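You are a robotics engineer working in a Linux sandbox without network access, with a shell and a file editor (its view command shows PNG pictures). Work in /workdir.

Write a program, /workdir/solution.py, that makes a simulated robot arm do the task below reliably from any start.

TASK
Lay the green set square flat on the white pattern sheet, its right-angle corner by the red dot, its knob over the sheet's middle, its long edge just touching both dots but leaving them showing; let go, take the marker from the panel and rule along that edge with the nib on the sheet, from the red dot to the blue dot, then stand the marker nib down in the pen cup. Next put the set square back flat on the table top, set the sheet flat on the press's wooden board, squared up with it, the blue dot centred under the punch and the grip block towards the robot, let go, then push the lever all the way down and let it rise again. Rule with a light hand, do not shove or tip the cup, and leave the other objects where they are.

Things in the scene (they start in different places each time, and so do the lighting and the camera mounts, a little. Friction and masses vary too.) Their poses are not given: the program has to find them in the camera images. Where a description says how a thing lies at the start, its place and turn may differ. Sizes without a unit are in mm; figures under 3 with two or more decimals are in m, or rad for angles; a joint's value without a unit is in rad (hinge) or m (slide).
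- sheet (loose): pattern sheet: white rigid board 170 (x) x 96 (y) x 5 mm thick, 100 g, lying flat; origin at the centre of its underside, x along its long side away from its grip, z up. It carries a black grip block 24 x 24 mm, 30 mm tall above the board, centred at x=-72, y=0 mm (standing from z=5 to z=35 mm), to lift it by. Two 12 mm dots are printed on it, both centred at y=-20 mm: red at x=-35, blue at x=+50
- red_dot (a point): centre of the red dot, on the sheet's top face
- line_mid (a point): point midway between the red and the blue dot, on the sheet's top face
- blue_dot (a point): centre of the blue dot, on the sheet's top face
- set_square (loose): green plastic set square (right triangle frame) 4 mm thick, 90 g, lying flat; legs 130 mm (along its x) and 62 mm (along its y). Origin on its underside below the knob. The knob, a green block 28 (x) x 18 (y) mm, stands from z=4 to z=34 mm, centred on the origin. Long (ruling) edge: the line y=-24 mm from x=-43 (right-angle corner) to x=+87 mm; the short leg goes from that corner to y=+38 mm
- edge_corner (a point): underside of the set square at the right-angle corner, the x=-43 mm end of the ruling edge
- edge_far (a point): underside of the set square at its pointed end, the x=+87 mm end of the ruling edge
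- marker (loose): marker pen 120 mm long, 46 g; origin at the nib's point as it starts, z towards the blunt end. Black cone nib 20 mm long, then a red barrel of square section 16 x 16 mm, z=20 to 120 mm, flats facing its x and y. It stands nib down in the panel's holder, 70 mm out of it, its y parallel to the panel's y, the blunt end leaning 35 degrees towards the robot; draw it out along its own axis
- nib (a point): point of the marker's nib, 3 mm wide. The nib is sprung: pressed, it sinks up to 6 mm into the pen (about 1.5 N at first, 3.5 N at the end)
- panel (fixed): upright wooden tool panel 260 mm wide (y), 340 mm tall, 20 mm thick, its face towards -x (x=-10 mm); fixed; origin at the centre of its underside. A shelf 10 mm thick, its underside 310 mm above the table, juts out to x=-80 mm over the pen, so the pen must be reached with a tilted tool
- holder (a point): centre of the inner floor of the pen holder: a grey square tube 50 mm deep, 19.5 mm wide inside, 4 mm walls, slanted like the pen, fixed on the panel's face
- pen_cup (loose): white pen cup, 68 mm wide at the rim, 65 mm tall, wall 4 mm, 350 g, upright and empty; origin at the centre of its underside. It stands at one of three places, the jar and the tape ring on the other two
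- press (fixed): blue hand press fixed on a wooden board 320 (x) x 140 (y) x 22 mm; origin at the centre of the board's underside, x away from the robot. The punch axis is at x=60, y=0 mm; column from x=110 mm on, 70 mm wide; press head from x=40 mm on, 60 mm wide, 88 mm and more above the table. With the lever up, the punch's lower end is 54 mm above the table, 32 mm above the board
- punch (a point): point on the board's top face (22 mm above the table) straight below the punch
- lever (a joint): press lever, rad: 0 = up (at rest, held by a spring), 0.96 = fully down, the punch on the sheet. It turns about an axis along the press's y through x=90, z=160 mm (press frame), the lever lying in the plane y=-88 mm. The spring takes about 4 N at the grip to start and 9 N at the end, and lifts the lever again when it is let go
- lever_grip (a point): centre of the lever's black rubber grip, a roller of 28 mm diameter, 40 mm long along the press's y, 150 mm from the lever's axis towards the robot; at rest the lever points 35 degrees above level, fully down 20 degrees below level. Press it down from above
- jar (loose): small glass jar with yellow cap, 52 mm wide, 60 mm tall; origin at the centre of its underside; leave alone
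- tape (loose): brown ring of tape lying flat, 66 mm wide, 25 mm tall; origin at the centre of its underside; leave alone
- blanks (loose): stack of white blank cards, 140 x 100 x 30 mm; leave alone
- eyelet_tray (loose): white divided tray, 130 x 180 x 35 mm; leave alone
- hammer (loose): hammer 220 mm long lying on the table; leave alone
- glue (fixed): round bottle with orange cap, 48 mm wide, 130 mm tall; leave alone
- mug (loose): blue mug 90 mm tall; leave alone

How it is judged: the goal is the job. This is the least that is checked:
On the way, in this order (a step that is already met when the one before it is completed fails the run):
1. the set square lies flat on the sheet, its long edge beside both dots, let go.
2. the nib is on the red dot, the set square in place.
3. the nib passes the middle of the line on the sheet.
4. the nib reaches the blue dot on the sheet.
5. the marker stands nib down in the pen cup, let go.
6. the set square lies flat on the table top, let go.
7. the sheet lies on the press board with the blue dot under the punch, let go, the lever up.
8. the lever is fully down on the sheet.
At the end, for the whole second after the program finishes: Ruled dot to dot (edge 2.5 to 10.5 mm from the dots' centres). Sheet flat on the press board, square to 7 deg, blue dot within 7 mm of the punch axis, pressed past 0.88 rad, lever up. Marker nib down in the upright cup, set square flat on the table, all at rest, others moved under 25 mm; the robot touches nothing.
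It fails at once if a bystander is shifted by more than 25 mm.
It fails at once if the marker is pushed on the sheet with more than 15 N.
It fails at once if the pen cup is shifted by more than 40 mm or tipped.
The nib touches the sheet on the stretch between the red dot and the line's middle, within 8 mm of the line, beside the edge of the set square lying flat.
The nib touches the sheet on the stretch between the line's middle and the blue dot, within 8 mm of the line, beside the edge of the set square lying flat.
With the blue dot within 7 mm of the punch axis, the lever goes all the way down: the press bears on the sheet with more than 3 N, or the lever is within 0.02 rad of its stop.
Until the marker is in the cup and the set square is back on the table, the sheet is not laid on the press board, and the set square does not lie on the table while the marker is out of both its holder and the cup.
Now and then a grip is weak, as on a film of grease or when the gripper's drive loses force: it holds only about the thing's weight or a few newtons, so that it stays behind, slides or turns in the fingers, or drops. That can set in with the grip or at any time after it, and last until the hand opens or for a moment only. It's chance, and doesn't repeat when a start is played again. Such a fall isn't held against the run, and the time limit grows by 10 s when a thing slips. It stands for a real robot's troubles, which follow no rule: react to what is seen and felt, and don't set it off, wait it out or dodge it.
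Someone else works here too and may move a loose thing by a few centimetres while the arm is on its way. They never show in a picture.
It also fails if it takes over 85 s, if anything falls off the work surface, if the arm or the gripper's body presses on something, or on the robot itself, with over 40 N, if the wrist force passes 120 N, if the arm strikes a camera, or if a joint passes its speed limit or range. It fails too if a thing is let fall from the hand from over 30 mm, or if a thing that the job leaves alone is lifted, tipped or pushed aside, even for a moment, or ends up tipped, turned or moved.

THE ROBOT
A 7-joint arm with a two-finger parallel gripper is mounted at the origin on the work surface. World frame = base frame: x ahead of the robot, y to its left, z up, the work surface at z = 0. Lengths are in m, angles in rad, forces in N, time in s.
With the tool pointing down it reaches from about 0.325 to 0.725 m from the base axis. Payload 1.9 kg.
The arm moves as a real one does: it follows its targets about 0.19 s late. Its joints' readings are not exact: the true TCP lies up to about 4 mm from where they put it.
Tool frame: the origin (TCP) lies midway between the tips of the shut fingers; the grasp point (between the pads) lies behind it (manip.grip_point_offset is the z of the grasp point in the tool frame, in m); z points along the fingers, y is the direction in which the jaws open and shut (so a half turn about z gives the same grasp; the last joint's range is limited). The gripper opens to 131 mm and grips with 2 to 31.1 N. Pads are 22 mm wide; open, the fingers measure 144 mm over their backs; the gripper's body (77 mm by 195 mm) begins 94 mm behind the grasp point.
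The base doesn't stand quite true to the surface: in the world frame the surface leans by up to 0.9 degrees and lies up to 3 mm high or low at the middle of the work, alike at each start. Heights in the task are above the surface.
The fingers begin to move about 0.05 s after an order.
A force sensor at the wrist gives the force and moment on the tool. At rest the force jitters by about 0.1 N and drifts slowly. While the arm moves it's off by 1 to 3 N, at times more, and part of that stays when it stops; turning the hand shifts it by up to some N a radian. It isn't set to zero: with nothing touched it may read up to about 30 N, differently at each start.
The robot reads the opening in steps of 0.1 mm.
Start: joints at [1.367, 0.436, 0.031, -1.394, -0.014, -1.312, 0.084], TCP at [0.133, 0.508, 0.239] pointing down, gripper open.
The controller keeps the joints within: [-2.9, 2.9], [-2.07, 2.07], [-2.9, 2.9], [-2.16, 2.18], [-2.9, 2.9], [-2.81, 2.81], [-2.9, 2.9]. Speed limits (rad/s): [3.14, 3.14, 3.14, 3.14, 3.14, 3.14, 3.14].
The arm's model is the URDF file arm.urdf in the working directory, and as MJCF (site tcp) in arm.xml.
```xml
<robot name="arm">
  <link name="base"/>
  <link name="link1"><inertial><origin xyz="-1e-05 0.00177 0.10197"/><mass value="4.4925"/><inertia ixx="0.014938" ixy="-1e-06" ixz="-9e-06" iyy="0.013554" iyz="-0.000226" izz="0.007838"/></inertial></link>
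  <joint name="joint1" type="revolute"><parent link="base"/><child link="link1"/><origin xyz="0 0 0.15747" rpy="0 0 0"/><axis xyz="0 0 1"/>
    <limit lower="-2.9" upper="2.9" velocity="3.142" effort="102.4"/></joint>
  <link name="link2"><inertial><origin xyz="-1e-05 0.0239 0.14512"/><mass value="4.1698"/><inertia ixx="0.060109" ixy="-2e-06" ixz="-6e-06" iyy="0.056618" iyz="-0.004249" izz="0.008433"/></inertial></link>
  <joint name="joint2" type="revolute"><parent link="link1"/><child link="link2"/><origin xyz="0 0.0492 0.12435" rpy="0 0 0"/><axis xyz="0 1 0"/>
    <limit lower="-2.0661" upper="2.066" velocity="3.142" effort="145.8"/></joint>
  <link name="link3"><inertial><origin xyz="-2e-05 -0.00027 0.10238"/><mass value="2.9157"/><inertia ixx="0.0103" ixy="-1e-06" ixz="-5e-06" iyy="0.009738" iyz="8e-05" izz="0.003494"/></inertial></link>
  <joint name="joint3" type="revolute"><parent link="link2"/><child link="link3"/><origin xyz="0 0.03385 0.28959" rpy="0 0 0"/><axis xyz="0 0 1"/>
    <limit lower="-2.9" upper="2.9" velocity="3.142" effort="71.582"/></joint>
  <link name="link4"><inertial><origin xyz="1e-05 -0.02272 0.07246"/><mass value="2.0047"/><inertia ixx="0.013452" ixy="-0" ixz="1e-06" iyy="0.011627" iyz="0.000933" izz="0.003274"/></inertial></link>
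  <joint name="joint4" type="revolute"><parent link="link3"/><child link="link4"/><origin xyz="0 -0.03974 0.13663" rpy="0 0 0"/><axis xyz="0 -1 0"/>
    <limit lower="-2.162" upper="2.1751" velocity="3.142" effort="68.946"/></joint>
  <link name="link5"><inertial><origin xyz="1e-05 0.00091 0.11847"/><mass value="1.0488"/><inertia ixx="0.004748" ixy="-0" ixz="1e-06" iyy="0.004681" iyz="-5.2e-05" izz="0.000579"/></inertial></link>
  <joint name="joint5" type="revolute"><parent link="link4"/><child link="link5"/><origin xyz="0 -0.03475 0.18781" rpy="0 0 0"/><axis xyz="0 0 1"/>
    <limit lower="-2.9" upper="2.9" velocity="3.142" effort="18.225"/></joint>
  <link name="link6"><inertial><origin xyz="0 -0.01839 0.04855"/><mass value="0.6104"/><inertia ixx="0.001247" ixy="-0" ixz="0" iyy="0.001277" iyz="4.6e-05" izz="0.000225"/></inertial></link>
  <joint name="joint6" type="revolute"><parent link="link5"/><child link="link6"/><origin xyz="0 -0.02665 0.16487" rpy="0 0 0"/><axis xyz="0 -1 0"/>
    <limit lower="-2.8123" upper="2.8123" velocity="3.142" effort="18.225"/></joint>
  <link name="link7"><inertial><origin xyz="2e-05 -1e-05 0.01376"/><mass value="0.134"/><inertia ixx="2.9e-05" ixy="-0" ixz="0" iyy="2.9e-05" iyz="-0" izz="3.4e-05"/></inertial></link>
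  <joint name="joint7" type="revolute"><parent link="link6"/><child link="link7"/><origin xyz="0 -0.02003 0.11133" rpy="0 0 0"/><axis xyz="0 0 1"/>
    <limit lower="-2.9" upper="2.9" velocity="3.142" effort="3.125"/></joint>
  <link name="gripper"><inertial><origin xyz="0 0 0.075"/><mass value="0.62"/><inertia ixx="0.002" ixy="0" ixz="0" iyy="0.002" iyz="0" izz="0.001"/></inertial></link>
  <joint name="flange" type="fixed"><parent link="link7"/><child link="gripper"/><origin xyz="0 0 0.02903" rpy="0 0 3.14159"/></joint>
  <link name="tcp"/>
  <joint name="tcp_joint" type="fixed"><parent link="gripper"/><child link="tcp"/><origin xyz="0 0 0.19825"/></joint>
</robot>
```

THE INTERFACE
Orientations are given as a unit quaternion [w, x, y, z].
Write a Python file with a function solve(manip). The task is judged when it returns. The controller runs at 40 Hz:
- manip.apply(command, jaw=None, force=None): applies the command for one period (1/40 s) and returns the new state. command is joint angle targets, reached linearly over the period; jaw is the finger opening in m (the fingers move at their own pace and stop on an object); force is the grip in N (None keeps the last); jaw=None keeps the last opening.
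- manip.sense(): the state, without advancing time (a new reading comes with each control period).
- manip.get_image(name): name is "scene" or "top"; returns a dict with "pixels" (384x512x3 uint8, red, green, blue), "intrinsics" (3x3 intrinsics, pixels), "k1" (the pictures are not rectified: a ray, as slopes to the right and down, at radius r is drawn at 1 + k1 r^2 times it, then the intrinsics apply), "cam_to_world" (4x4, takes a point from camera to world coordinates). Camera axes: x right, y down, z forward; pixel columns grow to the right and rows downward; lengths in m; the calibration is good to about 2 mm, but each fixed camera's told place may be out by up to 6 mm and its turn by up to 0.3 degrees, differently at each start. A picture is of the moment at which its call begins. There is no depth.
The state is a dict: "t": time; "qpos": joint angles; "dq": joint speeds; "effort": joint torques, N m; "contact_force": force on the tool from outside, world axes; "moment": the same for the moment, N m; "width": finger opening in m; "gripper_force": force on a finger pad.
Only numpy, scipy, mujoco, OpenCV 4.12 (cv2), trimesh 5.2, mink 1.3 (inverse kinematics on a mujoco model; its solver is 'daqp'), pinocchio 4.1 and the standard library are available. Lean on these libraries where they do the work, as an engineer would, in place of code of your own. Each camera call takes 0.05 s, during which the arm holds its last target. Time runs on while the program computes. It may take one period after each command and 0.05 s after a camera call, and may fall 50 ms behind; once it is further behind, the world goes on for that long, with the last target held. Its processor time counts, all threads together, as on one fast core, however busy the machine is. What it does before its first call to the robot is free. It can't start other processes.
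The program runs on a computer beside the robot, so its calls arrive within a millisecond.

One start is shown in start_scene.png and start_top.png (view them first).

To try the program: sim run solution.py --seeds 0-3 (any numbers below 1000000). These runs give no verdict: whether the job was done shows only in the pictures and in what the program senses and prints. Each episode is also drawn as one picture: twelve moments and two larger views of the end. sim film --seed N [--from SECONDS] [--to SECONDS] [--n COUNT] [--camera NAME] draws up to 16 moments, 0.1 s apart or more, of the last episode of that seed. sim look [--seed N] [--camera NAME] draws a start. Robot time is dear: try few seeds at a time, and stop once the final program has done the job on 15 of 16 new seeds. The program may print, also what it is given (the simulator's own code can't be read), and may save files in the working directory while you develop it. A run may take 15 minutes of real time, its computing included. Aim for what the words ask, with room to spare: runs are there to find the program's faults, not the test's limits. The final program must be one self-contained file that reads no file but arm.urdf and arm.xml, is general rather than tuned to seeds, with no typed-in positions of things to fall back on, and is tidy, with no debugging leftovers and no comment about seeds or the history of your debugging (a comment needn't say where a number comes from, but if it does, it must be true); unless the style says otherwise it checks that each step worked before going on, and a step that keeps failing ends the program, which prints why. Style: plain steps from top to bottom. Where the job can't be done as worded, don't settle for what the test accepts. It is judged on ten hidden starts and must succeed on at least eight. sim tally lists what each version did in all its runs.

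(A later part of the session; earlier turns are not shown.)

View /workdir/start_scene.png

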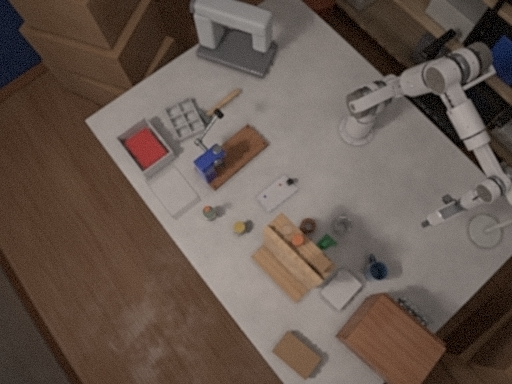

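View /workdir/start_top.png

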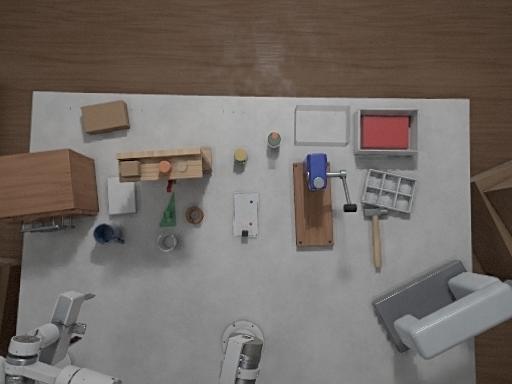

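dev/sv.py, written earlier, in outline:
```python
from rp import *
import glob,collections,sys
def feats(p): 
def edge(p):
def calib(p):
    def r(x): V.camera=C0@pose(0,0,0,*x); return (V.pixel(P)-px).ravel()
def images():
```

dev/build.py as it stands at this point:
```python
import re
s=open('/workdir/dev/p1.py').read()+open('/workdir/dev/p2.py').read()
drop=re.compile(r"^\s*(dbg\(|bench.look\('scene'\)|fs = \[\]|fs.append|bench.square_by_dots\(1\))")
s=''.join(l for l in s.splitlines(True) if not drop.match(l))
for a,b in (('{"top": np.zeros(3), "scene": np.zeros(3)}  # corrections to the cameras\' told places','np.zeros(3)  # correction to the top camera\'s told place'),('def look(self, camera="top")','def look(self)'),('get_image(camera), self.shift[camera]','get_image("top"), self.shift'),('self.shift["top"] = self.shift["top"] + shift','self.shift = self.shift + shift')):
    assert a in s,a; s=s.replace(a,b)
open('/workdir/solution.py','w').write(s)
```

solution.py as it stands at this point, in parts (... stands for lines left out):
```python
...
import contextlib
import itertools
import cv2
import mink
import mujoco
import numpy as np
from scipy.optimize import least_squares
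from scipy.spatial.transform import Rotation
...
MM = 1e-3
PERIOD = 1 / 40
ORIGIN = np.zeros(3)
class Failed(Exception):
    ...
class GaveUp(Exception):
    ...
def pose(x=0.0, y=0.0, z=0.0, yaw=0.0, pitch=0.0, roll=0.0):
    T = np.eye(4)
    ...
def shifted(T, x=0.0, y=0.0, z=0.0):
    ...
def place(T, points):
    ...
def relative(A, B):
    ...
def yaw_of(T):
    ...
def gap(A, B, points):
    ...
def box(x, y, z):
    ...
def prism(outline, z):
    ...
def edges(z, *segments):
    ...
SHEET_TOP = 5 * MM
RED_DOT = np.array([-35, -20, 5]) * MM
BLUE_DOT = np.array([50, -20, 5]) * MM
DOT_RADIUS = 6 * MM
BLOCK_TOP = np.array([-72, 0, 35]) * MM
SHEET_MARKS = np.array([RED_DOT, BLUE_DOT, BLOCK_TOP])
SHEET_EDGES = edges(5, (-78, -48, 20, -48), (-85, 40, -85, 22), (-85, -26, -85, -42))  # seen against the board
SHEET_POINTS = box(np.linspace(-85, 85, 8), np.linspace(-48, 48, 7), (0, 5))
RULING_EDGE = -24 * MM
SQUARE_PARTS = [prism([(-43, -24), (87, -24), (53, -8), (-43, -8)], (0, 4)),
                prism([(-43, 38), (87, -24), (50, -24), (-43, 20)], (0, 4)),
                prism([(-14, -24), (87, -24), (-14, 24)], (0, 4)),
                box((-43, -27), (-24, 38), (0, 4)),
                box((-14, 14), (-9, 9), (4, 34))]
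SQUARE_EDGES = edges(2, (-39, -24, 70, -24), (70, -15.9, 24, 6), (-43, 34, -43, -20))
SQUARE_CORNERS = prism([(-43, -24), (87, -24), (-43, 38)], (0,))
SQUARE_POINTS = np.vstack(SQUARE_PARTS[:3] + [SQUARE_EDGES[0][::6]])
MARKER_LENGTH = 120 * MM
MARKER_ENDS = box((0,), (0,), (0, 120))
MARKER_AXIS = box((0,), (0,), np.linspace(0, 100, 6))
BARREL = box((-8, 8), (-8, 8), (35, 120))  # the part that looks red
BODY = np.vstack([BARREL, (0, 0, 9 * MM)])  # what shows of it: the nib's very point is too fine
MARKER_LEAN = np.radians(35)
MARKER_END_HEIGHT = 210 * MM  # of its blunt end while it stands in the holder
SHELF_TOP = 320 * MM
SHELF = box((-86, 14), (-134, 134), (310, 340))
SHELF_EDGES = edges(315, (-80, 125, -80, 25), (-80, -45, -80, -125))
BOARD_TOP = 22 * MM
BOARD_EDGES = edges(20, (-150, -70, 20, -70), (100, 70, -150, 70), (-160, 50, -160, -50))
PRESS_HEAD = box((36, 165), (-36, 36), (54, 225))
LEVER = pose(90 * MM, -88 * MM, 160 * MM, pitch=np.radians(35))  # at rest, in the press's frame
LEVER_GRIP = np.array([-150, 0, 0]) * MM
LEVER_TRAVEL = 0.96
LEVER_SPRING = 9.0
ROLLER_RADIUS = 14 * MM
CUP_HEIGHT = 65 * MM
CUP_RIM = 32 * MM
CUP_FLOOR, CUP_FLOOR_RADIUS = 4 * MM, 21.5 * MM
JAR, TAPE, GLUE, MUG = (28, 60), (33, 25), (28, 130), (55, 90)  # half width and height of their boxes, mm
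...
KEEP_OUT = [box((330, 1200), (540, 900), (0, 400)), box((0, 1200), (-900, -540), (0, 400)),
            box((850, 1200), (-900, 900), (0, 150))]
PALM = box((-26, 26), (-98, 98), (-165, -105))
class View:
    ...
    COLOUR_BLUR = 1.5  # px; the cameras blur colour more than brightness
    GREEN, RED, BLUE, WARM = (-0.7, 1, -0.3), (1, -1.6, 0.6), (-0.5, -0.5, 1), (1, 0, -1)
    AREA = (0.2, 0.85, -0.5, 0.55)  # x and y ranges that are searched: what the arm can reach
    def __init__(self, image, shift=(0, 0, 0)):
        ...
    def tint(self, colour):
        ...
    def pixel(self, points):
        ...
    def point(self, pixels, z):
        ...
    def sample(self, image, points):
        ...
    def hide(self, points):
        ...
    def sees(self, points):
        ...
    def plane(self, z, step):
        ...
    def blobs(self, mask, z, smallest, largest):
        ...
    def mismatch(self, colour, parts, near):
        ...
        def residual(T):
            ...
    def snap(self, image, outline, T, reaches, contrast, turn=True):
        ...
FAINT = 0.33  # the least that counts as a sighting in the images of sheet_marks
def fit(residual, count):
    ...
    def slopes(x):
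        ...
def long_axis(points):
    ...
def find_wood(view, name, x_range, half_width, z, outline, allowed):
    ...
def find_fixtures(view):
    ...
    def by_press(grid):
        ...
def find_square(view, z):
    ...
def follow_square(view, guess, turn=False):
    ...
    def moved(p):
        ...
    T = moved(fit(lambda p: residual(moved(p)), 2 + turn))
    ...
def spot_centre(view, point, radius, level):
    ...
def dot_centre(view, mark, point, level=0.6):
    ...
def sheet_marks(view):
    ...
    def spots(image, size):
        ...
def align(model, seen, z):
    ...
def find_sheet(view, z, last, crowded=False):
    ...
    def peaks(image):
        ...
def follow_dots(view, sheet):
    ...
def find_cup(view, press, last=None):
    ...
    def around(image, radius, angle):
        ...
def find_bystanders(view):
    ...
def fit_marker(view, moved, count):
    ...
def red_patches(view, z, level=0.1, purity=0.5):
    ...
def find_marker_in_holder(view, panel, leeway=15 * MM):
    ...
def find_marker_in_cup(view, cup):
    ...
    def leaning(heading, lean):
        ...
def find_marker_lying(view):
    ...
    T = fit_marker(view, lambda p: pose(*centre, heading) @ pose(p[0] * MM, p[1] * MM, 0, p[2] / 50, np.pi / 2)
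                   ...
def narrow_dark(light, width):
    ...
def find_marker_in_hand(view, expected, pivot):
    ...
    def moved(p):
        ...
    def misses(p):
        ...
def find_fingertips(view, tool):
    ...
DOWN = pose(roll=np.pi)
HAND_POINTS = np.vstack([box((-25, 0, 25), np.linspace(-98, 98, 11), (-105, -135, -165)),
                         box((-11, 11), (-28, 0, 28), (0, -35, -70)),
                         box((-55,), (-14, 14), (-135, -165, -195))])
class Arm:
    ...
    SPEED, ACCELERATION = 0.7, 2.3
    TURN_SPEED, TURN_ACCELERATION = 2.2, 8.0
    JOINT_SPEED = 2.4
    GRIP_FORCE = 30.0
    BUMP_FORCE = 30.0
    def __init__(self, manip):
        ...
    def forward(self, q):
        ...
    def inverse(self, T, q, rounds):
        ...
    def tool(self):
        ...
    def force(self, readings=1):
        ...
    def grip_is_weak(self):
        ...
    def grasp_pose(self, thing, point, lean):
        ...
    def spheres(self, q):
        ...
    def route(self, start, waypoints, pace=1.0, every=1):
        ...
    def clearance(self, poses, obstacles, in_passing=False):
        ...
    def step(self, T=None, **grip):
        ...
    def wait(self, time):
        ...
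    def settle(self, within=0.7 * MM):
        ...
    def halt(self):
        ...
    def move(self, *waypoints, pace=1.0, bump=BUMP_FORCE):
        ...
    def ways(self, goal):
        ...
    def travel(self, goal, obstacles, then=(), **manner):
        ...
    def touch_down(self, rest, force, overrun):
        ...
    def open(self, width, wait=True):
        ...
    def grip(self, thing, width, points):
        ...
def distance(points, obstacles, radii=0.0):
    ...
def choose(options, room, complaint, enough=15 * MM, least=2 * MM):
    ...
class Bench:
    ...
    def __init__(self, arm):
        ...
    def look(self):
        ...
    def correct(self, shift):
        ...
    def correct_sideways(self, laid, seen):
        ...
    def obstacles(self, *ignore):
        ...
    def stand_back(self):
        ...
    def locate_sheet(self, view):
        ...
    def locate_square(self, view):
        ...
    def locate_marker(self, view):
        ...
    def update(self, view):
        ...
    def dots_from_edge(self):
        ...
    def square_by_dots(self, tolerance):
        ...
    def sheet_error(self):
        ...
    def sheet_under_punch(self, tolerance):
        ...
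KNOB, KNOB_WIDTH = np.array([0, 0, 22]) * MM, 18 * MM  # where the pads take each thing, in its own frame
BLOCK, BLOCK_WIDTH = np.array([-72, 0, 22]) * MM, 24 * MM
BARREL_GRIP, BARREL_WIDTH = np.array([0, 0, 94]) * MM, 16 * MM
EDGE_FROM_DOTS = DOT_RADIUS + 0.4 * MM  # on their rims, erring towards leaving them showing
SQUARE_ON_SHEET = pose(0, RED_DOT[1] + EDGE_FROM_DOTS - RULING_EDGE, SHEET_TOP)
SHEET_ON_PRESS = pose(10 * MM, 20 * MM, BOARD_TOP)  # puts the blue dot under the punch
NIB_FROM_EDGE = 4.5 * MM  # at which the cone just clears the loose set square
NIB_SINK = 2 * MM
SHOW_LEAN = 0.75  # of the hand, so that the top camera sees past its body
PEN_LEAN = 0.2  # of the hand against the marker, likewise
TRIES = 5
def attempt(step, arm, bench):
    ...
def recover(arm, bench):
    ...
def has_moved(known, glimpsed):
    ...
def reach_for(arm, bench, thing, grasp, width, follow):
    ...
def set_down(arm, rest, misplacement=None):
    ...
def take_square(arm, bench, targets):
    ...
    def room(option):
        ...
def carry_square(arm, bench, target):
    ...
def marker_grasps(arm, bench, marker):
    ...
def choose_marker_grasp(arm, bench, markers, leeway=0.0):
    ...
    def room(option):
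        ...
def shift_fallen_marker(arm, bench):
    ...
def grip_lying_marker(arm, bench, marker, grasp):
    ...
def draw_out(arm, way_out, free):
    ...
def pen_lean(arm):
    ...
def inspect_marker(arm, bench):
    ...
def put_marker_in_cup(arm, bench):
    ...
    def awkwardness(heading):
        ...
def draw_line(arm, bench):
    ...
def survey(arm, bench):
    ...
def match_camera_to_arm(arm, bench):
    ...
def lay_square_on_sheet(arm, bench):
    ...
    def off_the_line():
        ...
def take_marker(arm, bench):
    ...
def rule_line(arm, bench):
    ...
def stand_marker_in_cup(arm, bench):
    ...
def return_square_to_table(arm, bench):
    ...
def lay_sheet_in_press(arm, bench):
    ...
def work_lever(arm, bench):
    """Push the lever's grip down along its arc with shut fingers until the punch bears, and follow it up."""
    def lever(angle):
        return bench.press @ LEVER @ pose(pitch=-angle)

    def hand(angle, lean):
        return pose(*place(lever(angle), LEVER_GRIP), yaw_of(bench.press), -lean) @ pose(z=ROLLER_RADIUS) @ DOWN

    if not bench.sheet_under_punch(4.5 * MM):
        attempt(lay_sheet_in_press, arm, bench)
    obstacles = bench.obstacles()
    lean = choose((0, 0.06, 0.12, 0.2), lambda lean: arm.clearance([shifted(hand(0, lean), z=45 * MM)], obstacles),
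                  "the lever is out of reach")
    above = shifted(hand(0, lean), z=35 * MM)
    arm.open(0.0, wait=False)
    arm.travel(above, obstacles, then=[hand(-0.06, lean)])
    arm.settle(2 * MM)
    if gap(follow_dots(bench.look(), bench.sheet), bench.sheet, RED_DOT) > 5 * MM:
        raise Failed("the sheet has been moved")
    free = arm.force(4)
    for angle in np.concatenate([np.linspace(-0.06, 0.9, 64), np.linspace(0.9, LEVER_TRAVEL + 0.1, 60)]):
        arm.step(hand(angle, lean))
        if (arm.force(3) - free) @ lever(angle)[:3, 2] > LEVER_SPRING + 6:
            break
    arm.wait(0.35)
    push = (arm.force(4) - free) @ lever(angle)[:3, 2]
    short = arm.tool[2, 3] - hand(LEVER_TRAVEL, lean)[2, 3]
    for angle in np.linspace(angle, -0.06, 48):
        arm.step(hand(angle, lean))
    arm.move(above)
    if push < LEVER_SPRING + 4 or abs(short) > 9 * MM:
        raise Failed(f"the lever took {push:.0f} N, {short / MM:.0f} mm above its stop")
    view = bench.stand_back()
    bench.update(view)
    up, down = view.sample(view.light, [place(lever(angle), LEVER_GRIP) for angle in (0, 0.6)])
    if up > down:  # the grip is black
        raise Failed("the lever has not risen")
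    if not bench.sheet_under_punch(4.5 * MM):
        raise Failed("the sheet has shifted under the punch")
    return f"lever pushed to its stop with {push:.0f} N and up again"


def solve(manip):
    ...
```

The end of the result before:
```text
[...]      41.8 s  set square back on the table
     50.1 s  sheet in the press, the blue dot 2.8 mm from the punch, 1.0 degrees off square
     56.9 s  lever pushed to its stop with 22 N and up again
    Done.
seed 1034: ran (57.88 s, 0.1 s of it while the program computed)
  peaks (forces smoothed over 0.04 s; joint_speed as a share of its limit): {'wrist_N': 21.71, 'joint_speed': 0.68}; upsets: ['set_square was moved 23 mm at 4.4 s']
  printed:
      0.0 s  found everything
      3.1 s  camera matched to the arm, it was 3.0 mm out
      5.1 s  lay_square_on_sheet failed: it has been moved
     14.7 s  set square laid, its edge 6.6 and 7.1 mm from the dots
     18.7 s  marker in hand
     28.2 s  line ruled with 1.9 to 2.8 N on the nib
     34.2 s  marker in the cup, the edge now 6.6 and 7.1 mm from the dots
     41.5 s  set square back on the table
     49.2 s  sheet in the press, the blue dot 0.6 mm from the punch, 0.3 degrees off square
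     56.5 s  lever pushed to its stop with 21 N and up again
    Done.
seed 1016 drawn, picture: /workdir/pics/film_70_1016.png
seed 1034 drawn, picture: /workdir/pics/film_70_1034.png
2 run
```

```bash
cd /workdir; export OMP_NUM_THREADS=1 OPENBLAS_NUM_THREADS=1; mv dev/looks dev/looksA; mv dev/looks.pkl dev/looksA.pkl; cp dev/layouts.pkl dev/layoutsA.pkl; mkdir dev/looks; for s in $(seq 2000 2199); do p=$(sim look --seed $s --camera top | awk '{print $2}'); mv $p dev/looks/$s.png; done; cd dev; python3 sv2.py; python3 - <<'E'
from sv import *
o={};L=[]
for s,im in images().items():
    b,r=run(im)
    if r!='ok': continue
    o[s]={k:getattr(b,k) for k in 'panel press sheet square square_home cup marker marker_home bystanders'.split()}
    L.append(cv2.resize(crop(View(im),b.cup[:3,3]+(0,0,.065),12),(64,64),interpolation=cv2.INTER_AREA))
pickle.dump(o,open('dev/layouts.pkl','wb')); save('o.png',grid(L,20))
E
python3 kin2.py nominal 200 | cut -c1-220
```

View /workdir/dev/o.png

```text
press board score 0.86(2100) 0.86(2027) 0.87(2019) 0.87(2013) 0.87(2007) | 0.92 | 0.96(2088) 0.96(2175) 0.96(2158) 0.97(2168) 0.98(2086)
press board supp 0.67(2126) 0.74(2130) 0.76(2093) 0.77(2174) 0.80(2148) | 1.00 | 1.00(2191) 1.00(2192) 1.00(2194) 1.00(2195) 1.00(2199)
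panel score 0.82(2149) 0.84(2049) 0.86(2070) 0.86(2166) 0.86(2145) | 0.90 | 0.95(2180) 0.95(2083) 0.96(2155) 0.96(2198) 0.96(2120)
panel supp  0.71(2032) 0.75(2013) 0.79(2112) 0.81(2027) 0.81(2049) | 0.97 | 1.00(2168) 1.00(2177) 1.00(2192) 1.00(2195) 1.00(2197)
time        0.17(2073) 0.17(2141) 0.17(2142) 0.17(2060) 0.17(2050) | 0.20 | 0.23(2147) 0.23(2178) 0.23(2054) 0.23(2163) 0.23(2154)
marker x    -106.30(2127) -106.15(2063) -106.10(2121) -106.05(2144) -105.73(2004) | -102.16 | -98.00(2129) -97.62(2013) -97.25(2155) -96.39(2154) -93.44(2139)
nby         3.00(0) 3.00(2001) 3.00(2020) 3.00(2022) 3.00(2024) | 5.00 | 5.00(2193) 5.00(2194) 5.00(2195) 5.00(2196) 5.00(2197)
blue x      100.86(2008) 101.98(2075) 102.03(2044) 102.18(5) 102.49(2017) | 109.03 | 115.58(2055) 115.83(2179) 115.86(2039) 115.95(2124) 116.29(2112)
lever       0.18(2035) 0.20(2192) 0.20(2174) 0.20(2006) 0.20(2120) | 0.29 | 0.60(2129) 0.63(2163) 0.75(2074) 0.81(2095) 0.85(2160)
leverpx     9.90(2080) 9.95(2011) 10.00(2027) 10.02(2089) 10.03(6) | 11.12 | 12.01(2192) 12.01(2155) 12.01(2196) 12.06(2129) 12.19(2075)
leverpx2    2.80(2038) 3.01(2184) 3.05(7) 3.08(2050) 3.10(2073) | 3.68 | 4.57(2170) 4.58(2018) 4.58(2081) 4.67(2023) 4.69(2124)
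d press     0.00(1) 0.00(2) 0.00(5) 0.00(2001) 0.00(2008) | 0.01 | 71.04(2144) 76.31(2135) 78.11(2027) 85.91(2186) 92.17(2150)
d panel     0.03(8) 0.04(2123) 0.04(2036) 0.10(2146) 0.13(2047) | 1.36 | 4.24(2140) 4.29(2114) 4.56(2028) 4.85(2091) 6.10(2003)
d sheet     0.00(4) 0.00(2037) 0.00(2081) 0.00(2094) 0.00(2135) | 0.00 | 0.02(2089) 0.02(2044) 0.03(2013) 0.62(2043) 1.04(2045)
d square    0.00(0) 0.00(1) 0.00(2) 0.00(3) 0.00(4) | 0.00 | 0.01(2186) 0.01(2087) 0.02(2071) 0.02(2030) 0.03(2078)
d cup       0.00(0) 0.00(1) 0.00(2) 0.00(4) 0.00(5) | 2.00 | 4.47(2019) 235.37(2196) 320.00(2072) 361.42(2047) 513.70(2023)
d marker    0.01(2017) 0.01(2173) 0.01(2137) 0.01(2105) 0.01(2136) | 0.07 | 0.47(2182) 0.50(2113) 0.51(2135) 0.52(2154) 1.60(2032)
Counter({'ok': 200}) [36.25   38.4875 41.9   ]
```

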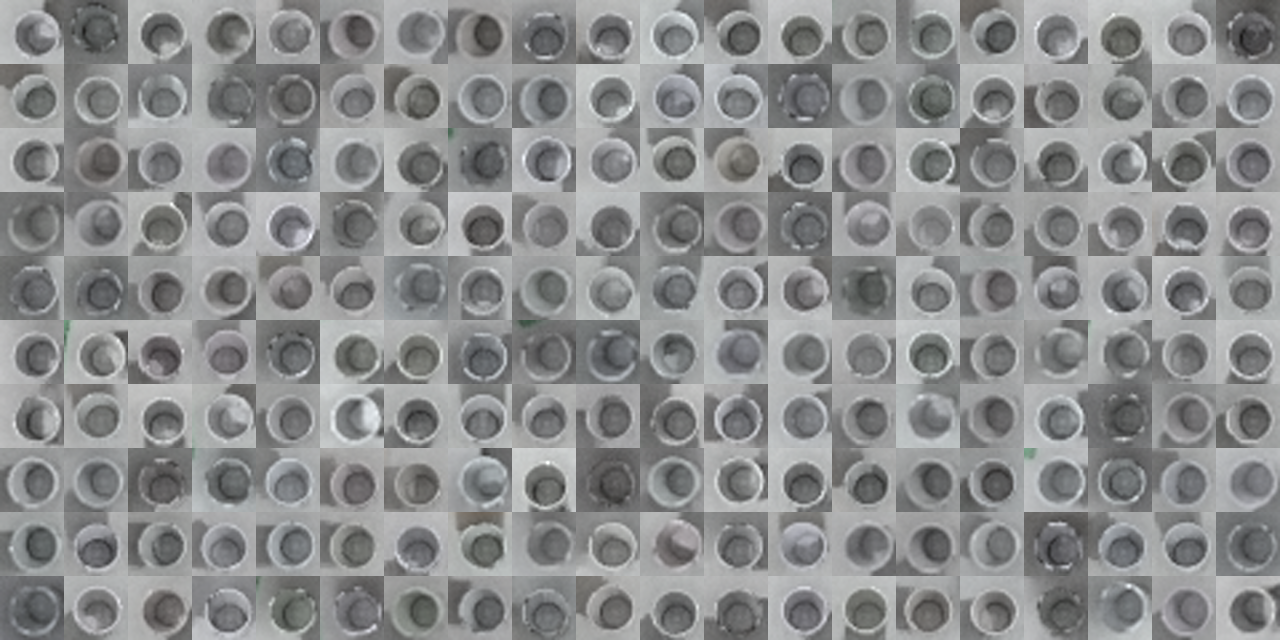

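```bash
cd /workdir/dev; sed -i 's/if up > down:  # the grip/if up > 1.25 * down:  # the grip/' p2.py; python3 build.py; cd ..; md5sum solution.py; sim run solution.py --seeds 300-303 | tee dev/final.txt
```

```text
5990116bbd5dd9859180b685dcfa87aa  solution.py
seed 300: ran (65.09 s, 0.09 s of it while the program computed)
  peaks (forces smoothed over 0.04 s; joint_speed as a share of its limit): {'wrist_N': 22.7, 'joint_speed': 0.67}; upsets: ['set_square was moved 15 mm at 4.3 s']
  printed:
      0.0 s  found everything
      3.1 s  camera matched to the arm, it was 5.0 mm out
      4.9 s  lay_square_on_sheet failed: it has been moved
     13.3 s  set square laid, its edge 5.1 and 5.8 mm from the dots
     16.6 s  take_marker failed: the grip is too weak to carry the marker
     21.6 s  marker in hand
     30.1 s  line ruled with 1.5 to 2.6 N on the nib
     35.5 s  marker in the cup, the edge now 5.2 and 5.9 mm from the dots
     38.1 s  return_square_to_table failed: the grip is too weak to carry the set square
     49.1 s  set square back on the table
     56.6 s  sheet in the press, the blue dot 0.7 mm from the punch, 0.1 degrees off square
     63.7 s  lever pushed to its stop with 22 N and up again
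    Done.
seed 301: ran (58.01 s, 0.23 s of it while the program computed)
  peaks (forces smoothed over 0.04 s; joint_speed as a share of its limit): {'wrist_N': 22.68, 'joint_speed': 0.63}; upsets: ['set_square was moved 23 mm at 4.6 s']
  printed:
      0.0 s  found everything
      3.2 s  camera matched to the arm, it was 8.8 mm out
      5.3 s  lay_square_on_sheet failed: it has been moved
     15.5 s  set square laid, its edge 6.6 and 7.1 mm from the dots
     19.4 s  marker in hand
     28.1 s  line ruled with 1.4 to 2.7 N on the nib
     34.2 s  marker in the cup, the edge now 6.4 and 7.1 mm from the dots
     41.9 s  set square back on the table
     49.5 s  sheet in the press, the blue dot 3.0 mm from the punch, 0.7 degrees off square
     56.6 s  lever pushed to its stop with 21 N and up again
    Done.
seed 302: ran (55.41 s, 0.11 s of it while the program computed)
  peaks (forces smoothed over 0.04 s; joint_speed as a share of its limit): {'wrist_N': 22.41, 'joint_speed': 0.65}; upsets: ['set_square was moved 35 mm at 1.2 s']
  printed:
      0.0 s  found everything
      3.1 s  camera matched to the arm, it was 2.9 mm out
     12.8 s  set square laid, its edge 6.0 and 7.1 mm from the dots
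     16.8 s  marker in hand
     26.1 s  line ruled with 1.7 to 3.1 N on the nib
     32.1 s  marker in the cup, the edge now 6.0 and 7.1 mm from the dots
     39.5 s  set square back on the table
     47.1 s  sheet in the press, the blue dot 1.5 mm from the punch, 0.0 degrees off square
     54.1 s  lever pushed to its stop with 22 N and up again
    Done.
seed 303: ran (52.81 s, 0.16 s of it while the program computed)
  peaks (forces smoothed over 0.04 s; joint_speed as a share of its limit): {'wrist_N': 24.55, 'joint_speed': 0.66}
  printed:
      0.0 s  found everything
      2.9 s  camera matched to the arm, it was 1.5 mm out
     12.0 s  set square laid, its edge 6.2 and 7.4 mm from the dots
     16.0 s  marker in hand
     25.2 s  line ruled with 1.7 to 2.9 N on the nib
     30.6 s  marker in the cup, the edge now 6.1 and 7.5 mm from the dots
     37.7 s  set square back on the table
     45.0 s  sheet in the press, the blue dot 2.9 mm from the punch, 0.4 degrees off square
     51.4 s  lever pushed to its stop with 24 N and up again
    Done.
seed 300 drawn, picture: /workdir/pics/film_74_300.png
seed 301 drawn, picture: /workdir/pics/film_74_301.png
seed 302 drawn, picture: /workdir/pics/film_74_302.png
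seed 303 drawn, picture: /workdir/pics/film_74_303.png
4 run
```

```bash
cd /workdir; sim run solution.py --seeds 304-307 | tee -a dev/final.txt | grep -v "found every\|camera matched\|marker in hand\|back on the"
```

```text
seed 304: ran (50.98 s, 0.13 s of it while the program computed)
  peaks (forces smoothed over 0.04 s; joint_speed as a share of its limit): {'wrist_N': 23.51, 'joint_speed': 0.64}
  printed:
     10.0 s  set square laid, its edge 4.7 and 5.8 mm from the dots
     22.9 s  line ruled with 1.7 to 2.8 N on the nib
     28.3 s  marker in the cup, the edge now 5.0 and 5.7 mm from the dots
     43.2 s  sheet in the press, the blue dot 1.4 mm from the punch, 0.7 degrees off square
     49.6 s  lever pushed to its stop with 23 N and up again
    Done.
seed 305: ran (53.3 s, 0.07 s of it while the program computed)
  peaks (forces smoothed over 0.04 s; joint_speed as a share of its limit): {'wrist_N': 23.19, 'joint_speed': 0.68}; upsets: ['set_square was moved 32 mm at 1.2 s']
  printed:
     11.7 s  set square laid, its edge 6.7 and 6.2 mm from the dots
     25.0 s  line ruled with 1.5 to 2.7 N on the nib
     30.5 s  marker in the cup, the edge now 6.6 and 6.2 mm from the dots
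     45.4 s  sheet in the press, the blue dot 0.8 mm from the punch, 0.0 degrees off square
     52.0 s  lever pushed to its stop with 23 N and up again
    Done.
seed 306: ran (57.97 s, 0.14 s of it while the program computed)
  peaks (forces smoothed over 0.04 s; joint_speed as a share of its limit): {'wrist_N': 23.07, 'joint_speed': 0.69}; upsets: ['set_square was moved 31 mm at 1.4 s']
  printed:
     12.0 s  set square laid, its edge 6.6 and 7.5 mm from the dots
     15.5 s  take_marker failed: the grip is too weak to carry the marker
     29.6 s  line ruled with 1.6 to 2.8 N on the nib
     34.9 s  marker in the cup, the edge now 6.8 and 7.6 mm from the dots
     50.0 s  sheet in the press, the blue dot 2.0 mm from the punch, 0.2 degrees off square
     56.6 s  lever pushed to its stop with 22 N and up again
    Done.
seed 307: ran (53.29 s, 0.09 s of it while the program computed)
  peaks (forces smoothed over 0.04 s; joint_speed as a share of its limit): {'wrist_N': 23.24, 'joint_speed': 0.68}
  printed:
     11.3 s  set square laid, its edge 6.0 and 6.6 mm from the dots
     24.5 s  line ruled with 1.8 to 2.9 N on the nib
     30.9 s  marker in the cup, the edge now 6.0 and 6.6 mm from the dots
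     45.4 s  sheet in the press, the blue dot 1.2 mm from the punch, 0.1 degrees off square
     51.9 s  lever pushed to its stop with 23 N and up again
    Done.
seed 304 drawn, picture: /workdir/pics/film_78_304.png
seed 305 drawn, picture: /workdir/pics/film_78_305.png
seed 306 drawn, picture: /workdir/pics/film_78_306.png
seed 307 drawn, picture: /workdir/pics/film_78_307.png
4 run
```

```bash
cd /workdir; sim run solution.py --seeds 308-311 | tee -a dev/final.txt | grep -v "found every\|camera matched\|marker in hand\|back on the"
```

```text
seed 308: ran (51.99 s, 0.24 s of it while the program computed)
  peaks (forces smoothed over 0.04 s; joint_speed as a share of its limit): {'wrist_N': 23.37, 'joint_speed': 0.65}; upsets: ['set_square was moved 21 mm at 1.4 s']
  printed:
     10.2 s  set square laid, its edge 8.1 and 6.2 mm from the dots
     23.5 s  line ruled with 2.0 to 2.6 N on the nib
     29.1 s  marker in the cup, the edge now 8.1 and 6.4 mm from the dots
     44.1 s  sheet in the press, the blue dot 2.4 mm from the punch, 0.6 degrees off square
     50.6 s  lever pushed to its stop with 23 N and up again
    Done.
seed 309: ran (67.38 s, 0.13 s of it while the program computed)
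  peaks (forces smoothed over 0.04 s; joint_speed as a share of its limit): {'wrist_N': 23.1, 'joint_speed': 0.64}
  printed:
     12.9 s  set square laid, its edge 4.6 and 5.8 mm from the dots
     16.2 s  take_marker failed: the grip is too weak to carry the marker
     27.9 s  rule_line failed: the nib's load changed to 0.6 N
     37.9 s  line ruled with 1.5 to 2.6 N on the nib
     44.0 s  marker in the cup, the edge now 4.8 and 6.0 mm from the dots
     59.2 s  sheet in the press, the blue dot 2.8 mm from the punch, 0.1 degrees off square
     66.0 s  lever pushed to its stop with 23 N and up again
    Done.
seed 310: ran (54.18 s, 0.18 s of it while the program computed)
  peaks (forces smoothed over 0.04 s; joint_speed as a share of its limit): {'wrist_N': 22.93, 'joint_speed': 0.63}
  printed:
     12.3 s  set square laid, its edge 7.3 and 6.2 mm from the dots
     25.4 s  line ruled with 1.4 to 2.5 N on the nib
     31.2 s  marker in the cup, the edge now 7.1 and 6.3 mm from the dots
     45.9 s  sheet in the press, the blue dot 1.5 mm from the punch, 0.6 degrees off square
     52.8 s  lever pushed to its stop with 22 N and up again
    Done.
seed 311: ran (56.27 s, 0.12 s of it while the program computed)
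  peaks (forces smoothed over 0.04 s; joint_speed as a share of its limit): {'wrist_N': 24.58, 'joint_speed': 0.68}
  printed:
     11.2 s  set square laid, its edge 4.5 and 5.9 mm from the dots
     24.3 s  line ruled with 1.5 to 2.7 N on the nib
     30.7 s  marker in the cup, the edge now 4.5 and 5.9 mm from the dots
     40.1 s  lay_sheet_in_press failed: it slipped out of the fingers
     48.5 s  sheet in the press, the blue dot 0.9 mm from the punch, 0.1 degrees off square
     54.9 s  lever pushed to its stop with 24 N and up again
    Done.
seed 308 drawn, picture: /workdir/pics/film_82_308.png
seed 309 drawn, picture: /workdir/pics/film_82_309.png
seed 310 drawn, picture: /workdir/pics/film_82_310.png
seed 311 drawn, picture: /workdir/pics/film_82_311.png
4 run
```

```bash
cd /workdir; sim run solution.py --seeds 312-315 | tee -a dev/final.txt | grep -v "found every\|camera matched\|marker in hand\|back on the"; sim tally | tail -14; python3 - <<'E'
import cv2,glob,numpy as np
L=[]
for s in range(300,316):
    im=cv2.imread(glob.glob(f'pics/film_*_{s}.png')[0])[800:1010,130:470]
    im=cv2.resize(im,None,fx=1.4,fy=1.4,interpolation=cv2.INTER_CUBIC); cv2.putText(im,str(s),(5,18),0,.6,(0,255,255),2); L.append(im)
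cv2.imwrite('dev/o.png',np.vstack([np.hstack(L[i:i+4]) for i in range(0,16,4)]))
E
```

View /workdir/dev/o.png

```text
seed 312: ran (63.96 s, 0.08 s of it while the program computed)
  peaks (forces smoothed over 0.04 s; joint_speed as a share of its limit): {'wrist_N': 23.22, 'joint_speed': 0.66}; upsets: ['set_square was moved 31 mm at 3.8 s']
  printed:
      4.3 s  lay_square_on_sheet failed: it has been moved
     14.4 s  set square laid, its edge 4.4 and 5.0 mm from the dots
     27.3 s  line ruled with 1.6 to 2.7 N on the nib
     33.2 s  marker in the cup, the edge now 4.2 and 5.1 mm from the dots
     43.7 s  lay_sheet_in_press failed: it slipped out of the fingers
     47.7 s  lay_sheet_in_press failed: it slipped out of the fingers
     56.1 s  sheet in the press, the blue dot 2.7 mm from the punch, 0.4 degrees off square
     62.6 s  lever pushed to its stop with 23 N and up again
    Done.
seed 313: ran (52.32 s, 0.14 s of it while the program computed)
  peaks (forces smoothed over 0.04 s; joint_speed as a share of its limit): {'wrist_N': 23.59, 'joint_speed': 0.67}; upsets: ['set_square was moved 16 mm at 1.2 s']
  printed:
     10.4 s  set square laid, its edge 5.0 and 6.4 mm from the dots
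     23.8 s  line ruled with 1.4 to 2.5 N on the nib
     29.4 s  marker in the cup, the edge now 5.4 and 6.5 mm from the dots
     44.4 s  sheet in the press, the blue dot 2.2 mm from the punch, 0.2 degrees off square
     51.0 s  lever pushed to its stop with 23 N and up again
    Done.
seed 314: ran (58.25 s, 0.1 s of it while the program computed)
  peaks (forces smoothed over 0.04 s; joint_speed as a share of its limit): {'wrist_N': 22.49, 'joint_speed': 0.69}; upsets: ['set_square was moved 18 mm at 4.1 s']
  printed:
      4.7 s  lay_square_on_sheet failed: it has been moved
     14.8 s  set square laid, its edge 6.3 and 7.3 mm from the dots
     28.6 s  line ruled with 2.0 to 3.1 N on the nib
     34.1 s  marker in the cup, the edge now 6.4 and 7.2 mm from the dots
     49.6 s  sheet in the press, the blue dot 3.0 mm from the punch, 0.6 degrees off square
     56.9 s  lever pushed to its stop with 22 N and up again
    Done.
seed 315: ran (52.61 s, 0.08 s of it while the program computed)
  peaks (forces smoothed over 0.04 s; joint_speed as a share of its limit): {'wrist_N': 22.53, 'joint_speed': 0.64}
  printed:
     10.5 s  set square laid, its edge 4.5 and 6.9 mm from the dots
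     23.2 s  line ruled with 1.0 to 2.2 N on the nib
     30.0 s  marker in the cup, the edge now 4.7 and 6.7 mm from the dots
     44.0 s  sheet in the press, the blue dot 2.5 mm from the punch, 0.4 degrees off square
     51.3 s  lever pushed to its stop with 22 N and up again
    Done.
seed 312 drawn, picture: /workdir/pics/film_86_312.png
seed 313 drawn, picture: /workdir/pics/film_86_313.png
seed 314 drawn, picture: /workdir/pics/film_86_314.png
seed 315 drawn, picture: /workdir/pics/film_86_315.png
4 run
versions 1-12: 41 runs
version 13, solution.py: 6 runs, on seeds 100-105; peak wrist force 24 N, highest fall 0 mm, largest shift of a thing to be left alone 0 mm
version 14, dev/trial.py: 1 runs, on seeds 103; peak wrist force 1 N, highest fall 0 mm, largest shift of a thing to be left alone 0 mm
version 15, dev/trial.py: 1 runs, on seeds 103; peak wrist force 31 N, highest fall 0 mm, largest shift of a thing to be left alone 0 mm
version 16, dev/trial.py: 2 runs, on seeds 10,103; peak wrist force 23 N, highest fall 86 mm, largest shift of a thing to be left alone 0 mm
version 17, dev/trial.py: 1 runs, on seeds 10; peak wrist force 23 N, highest fall 97 mm, largest shift of a thing to be left alone 0 mm
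version 18, solution.py: 8 runs, on seeds 200-207; peak wrist force 24 N, highest fall 0 mm, largest shift of a thing to be left alone 0 mm
version 19, dev/trial.py: 1 runs, on seeds 207; peak wrist force 1 N, highest fall 0 mm, largest shift of a thing to be left alone 0 mm
version 20, dev/trial.py: 1 runs, on seeds 207; peak wrist force 12 N, highest fall 0 mm, largest shift of a thing to be left alone 0 mm
version 21, solution.py: 4 runs, on seeds 208-211; peak wrist force 23 N, highest fall 0 mm, largest shift of a thing to be left alone 0 mm
version 22, dev/trial.py: 2 runs, on seeds 1016,1081; peak wrist force 23 N, highest fall 0 mm, largest shift of a thing to be left alone 0 mm
version 23, solution.py: 2 runs, on seeds 1016,1034; peak wrist force 23 N, highest fall 0 mm, largest shift of a thing to be left alone 0 mm
version 24, solution.py as it stands: 16 runs, on seeds 300-315; peak wrist force 25 N, highest fall 0 mm, largest shift of a thing to be left alone 0 mm
```

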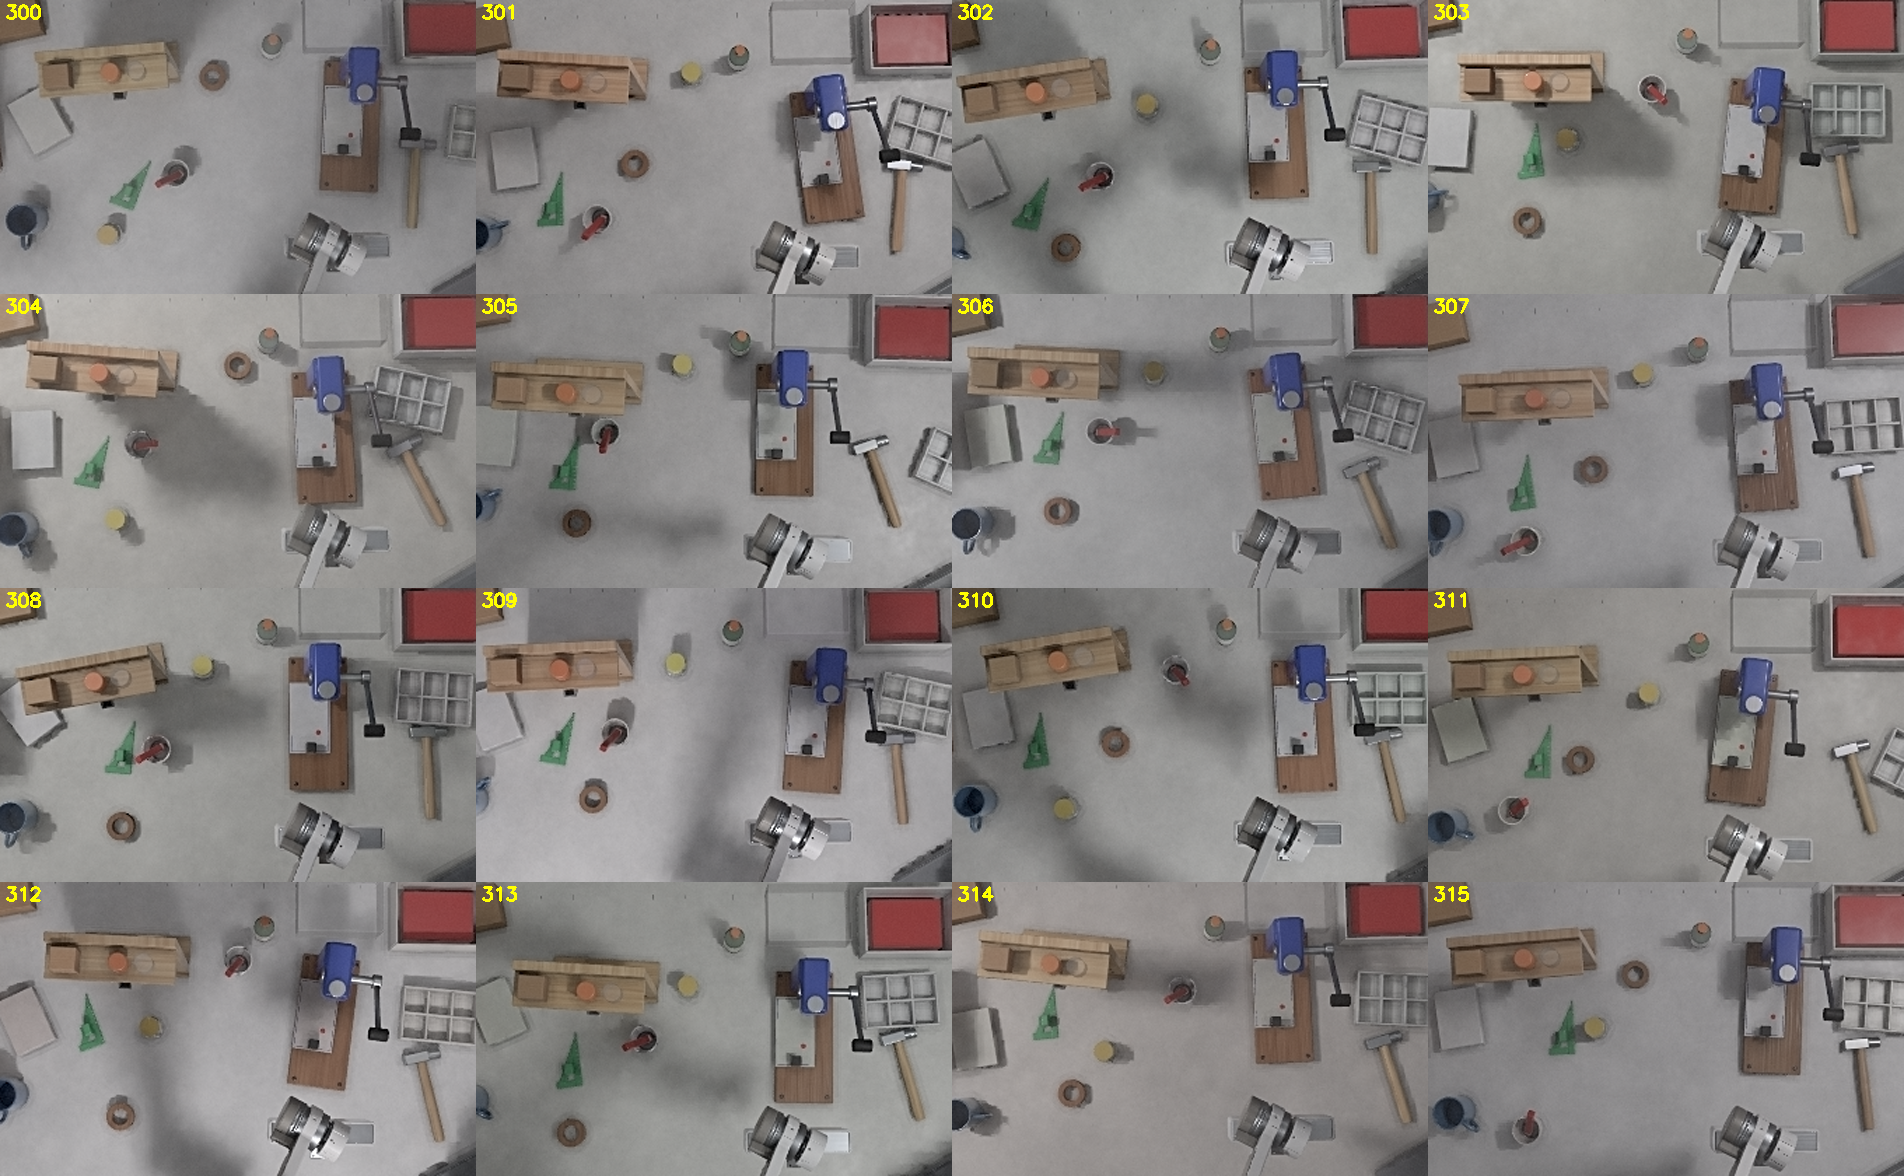

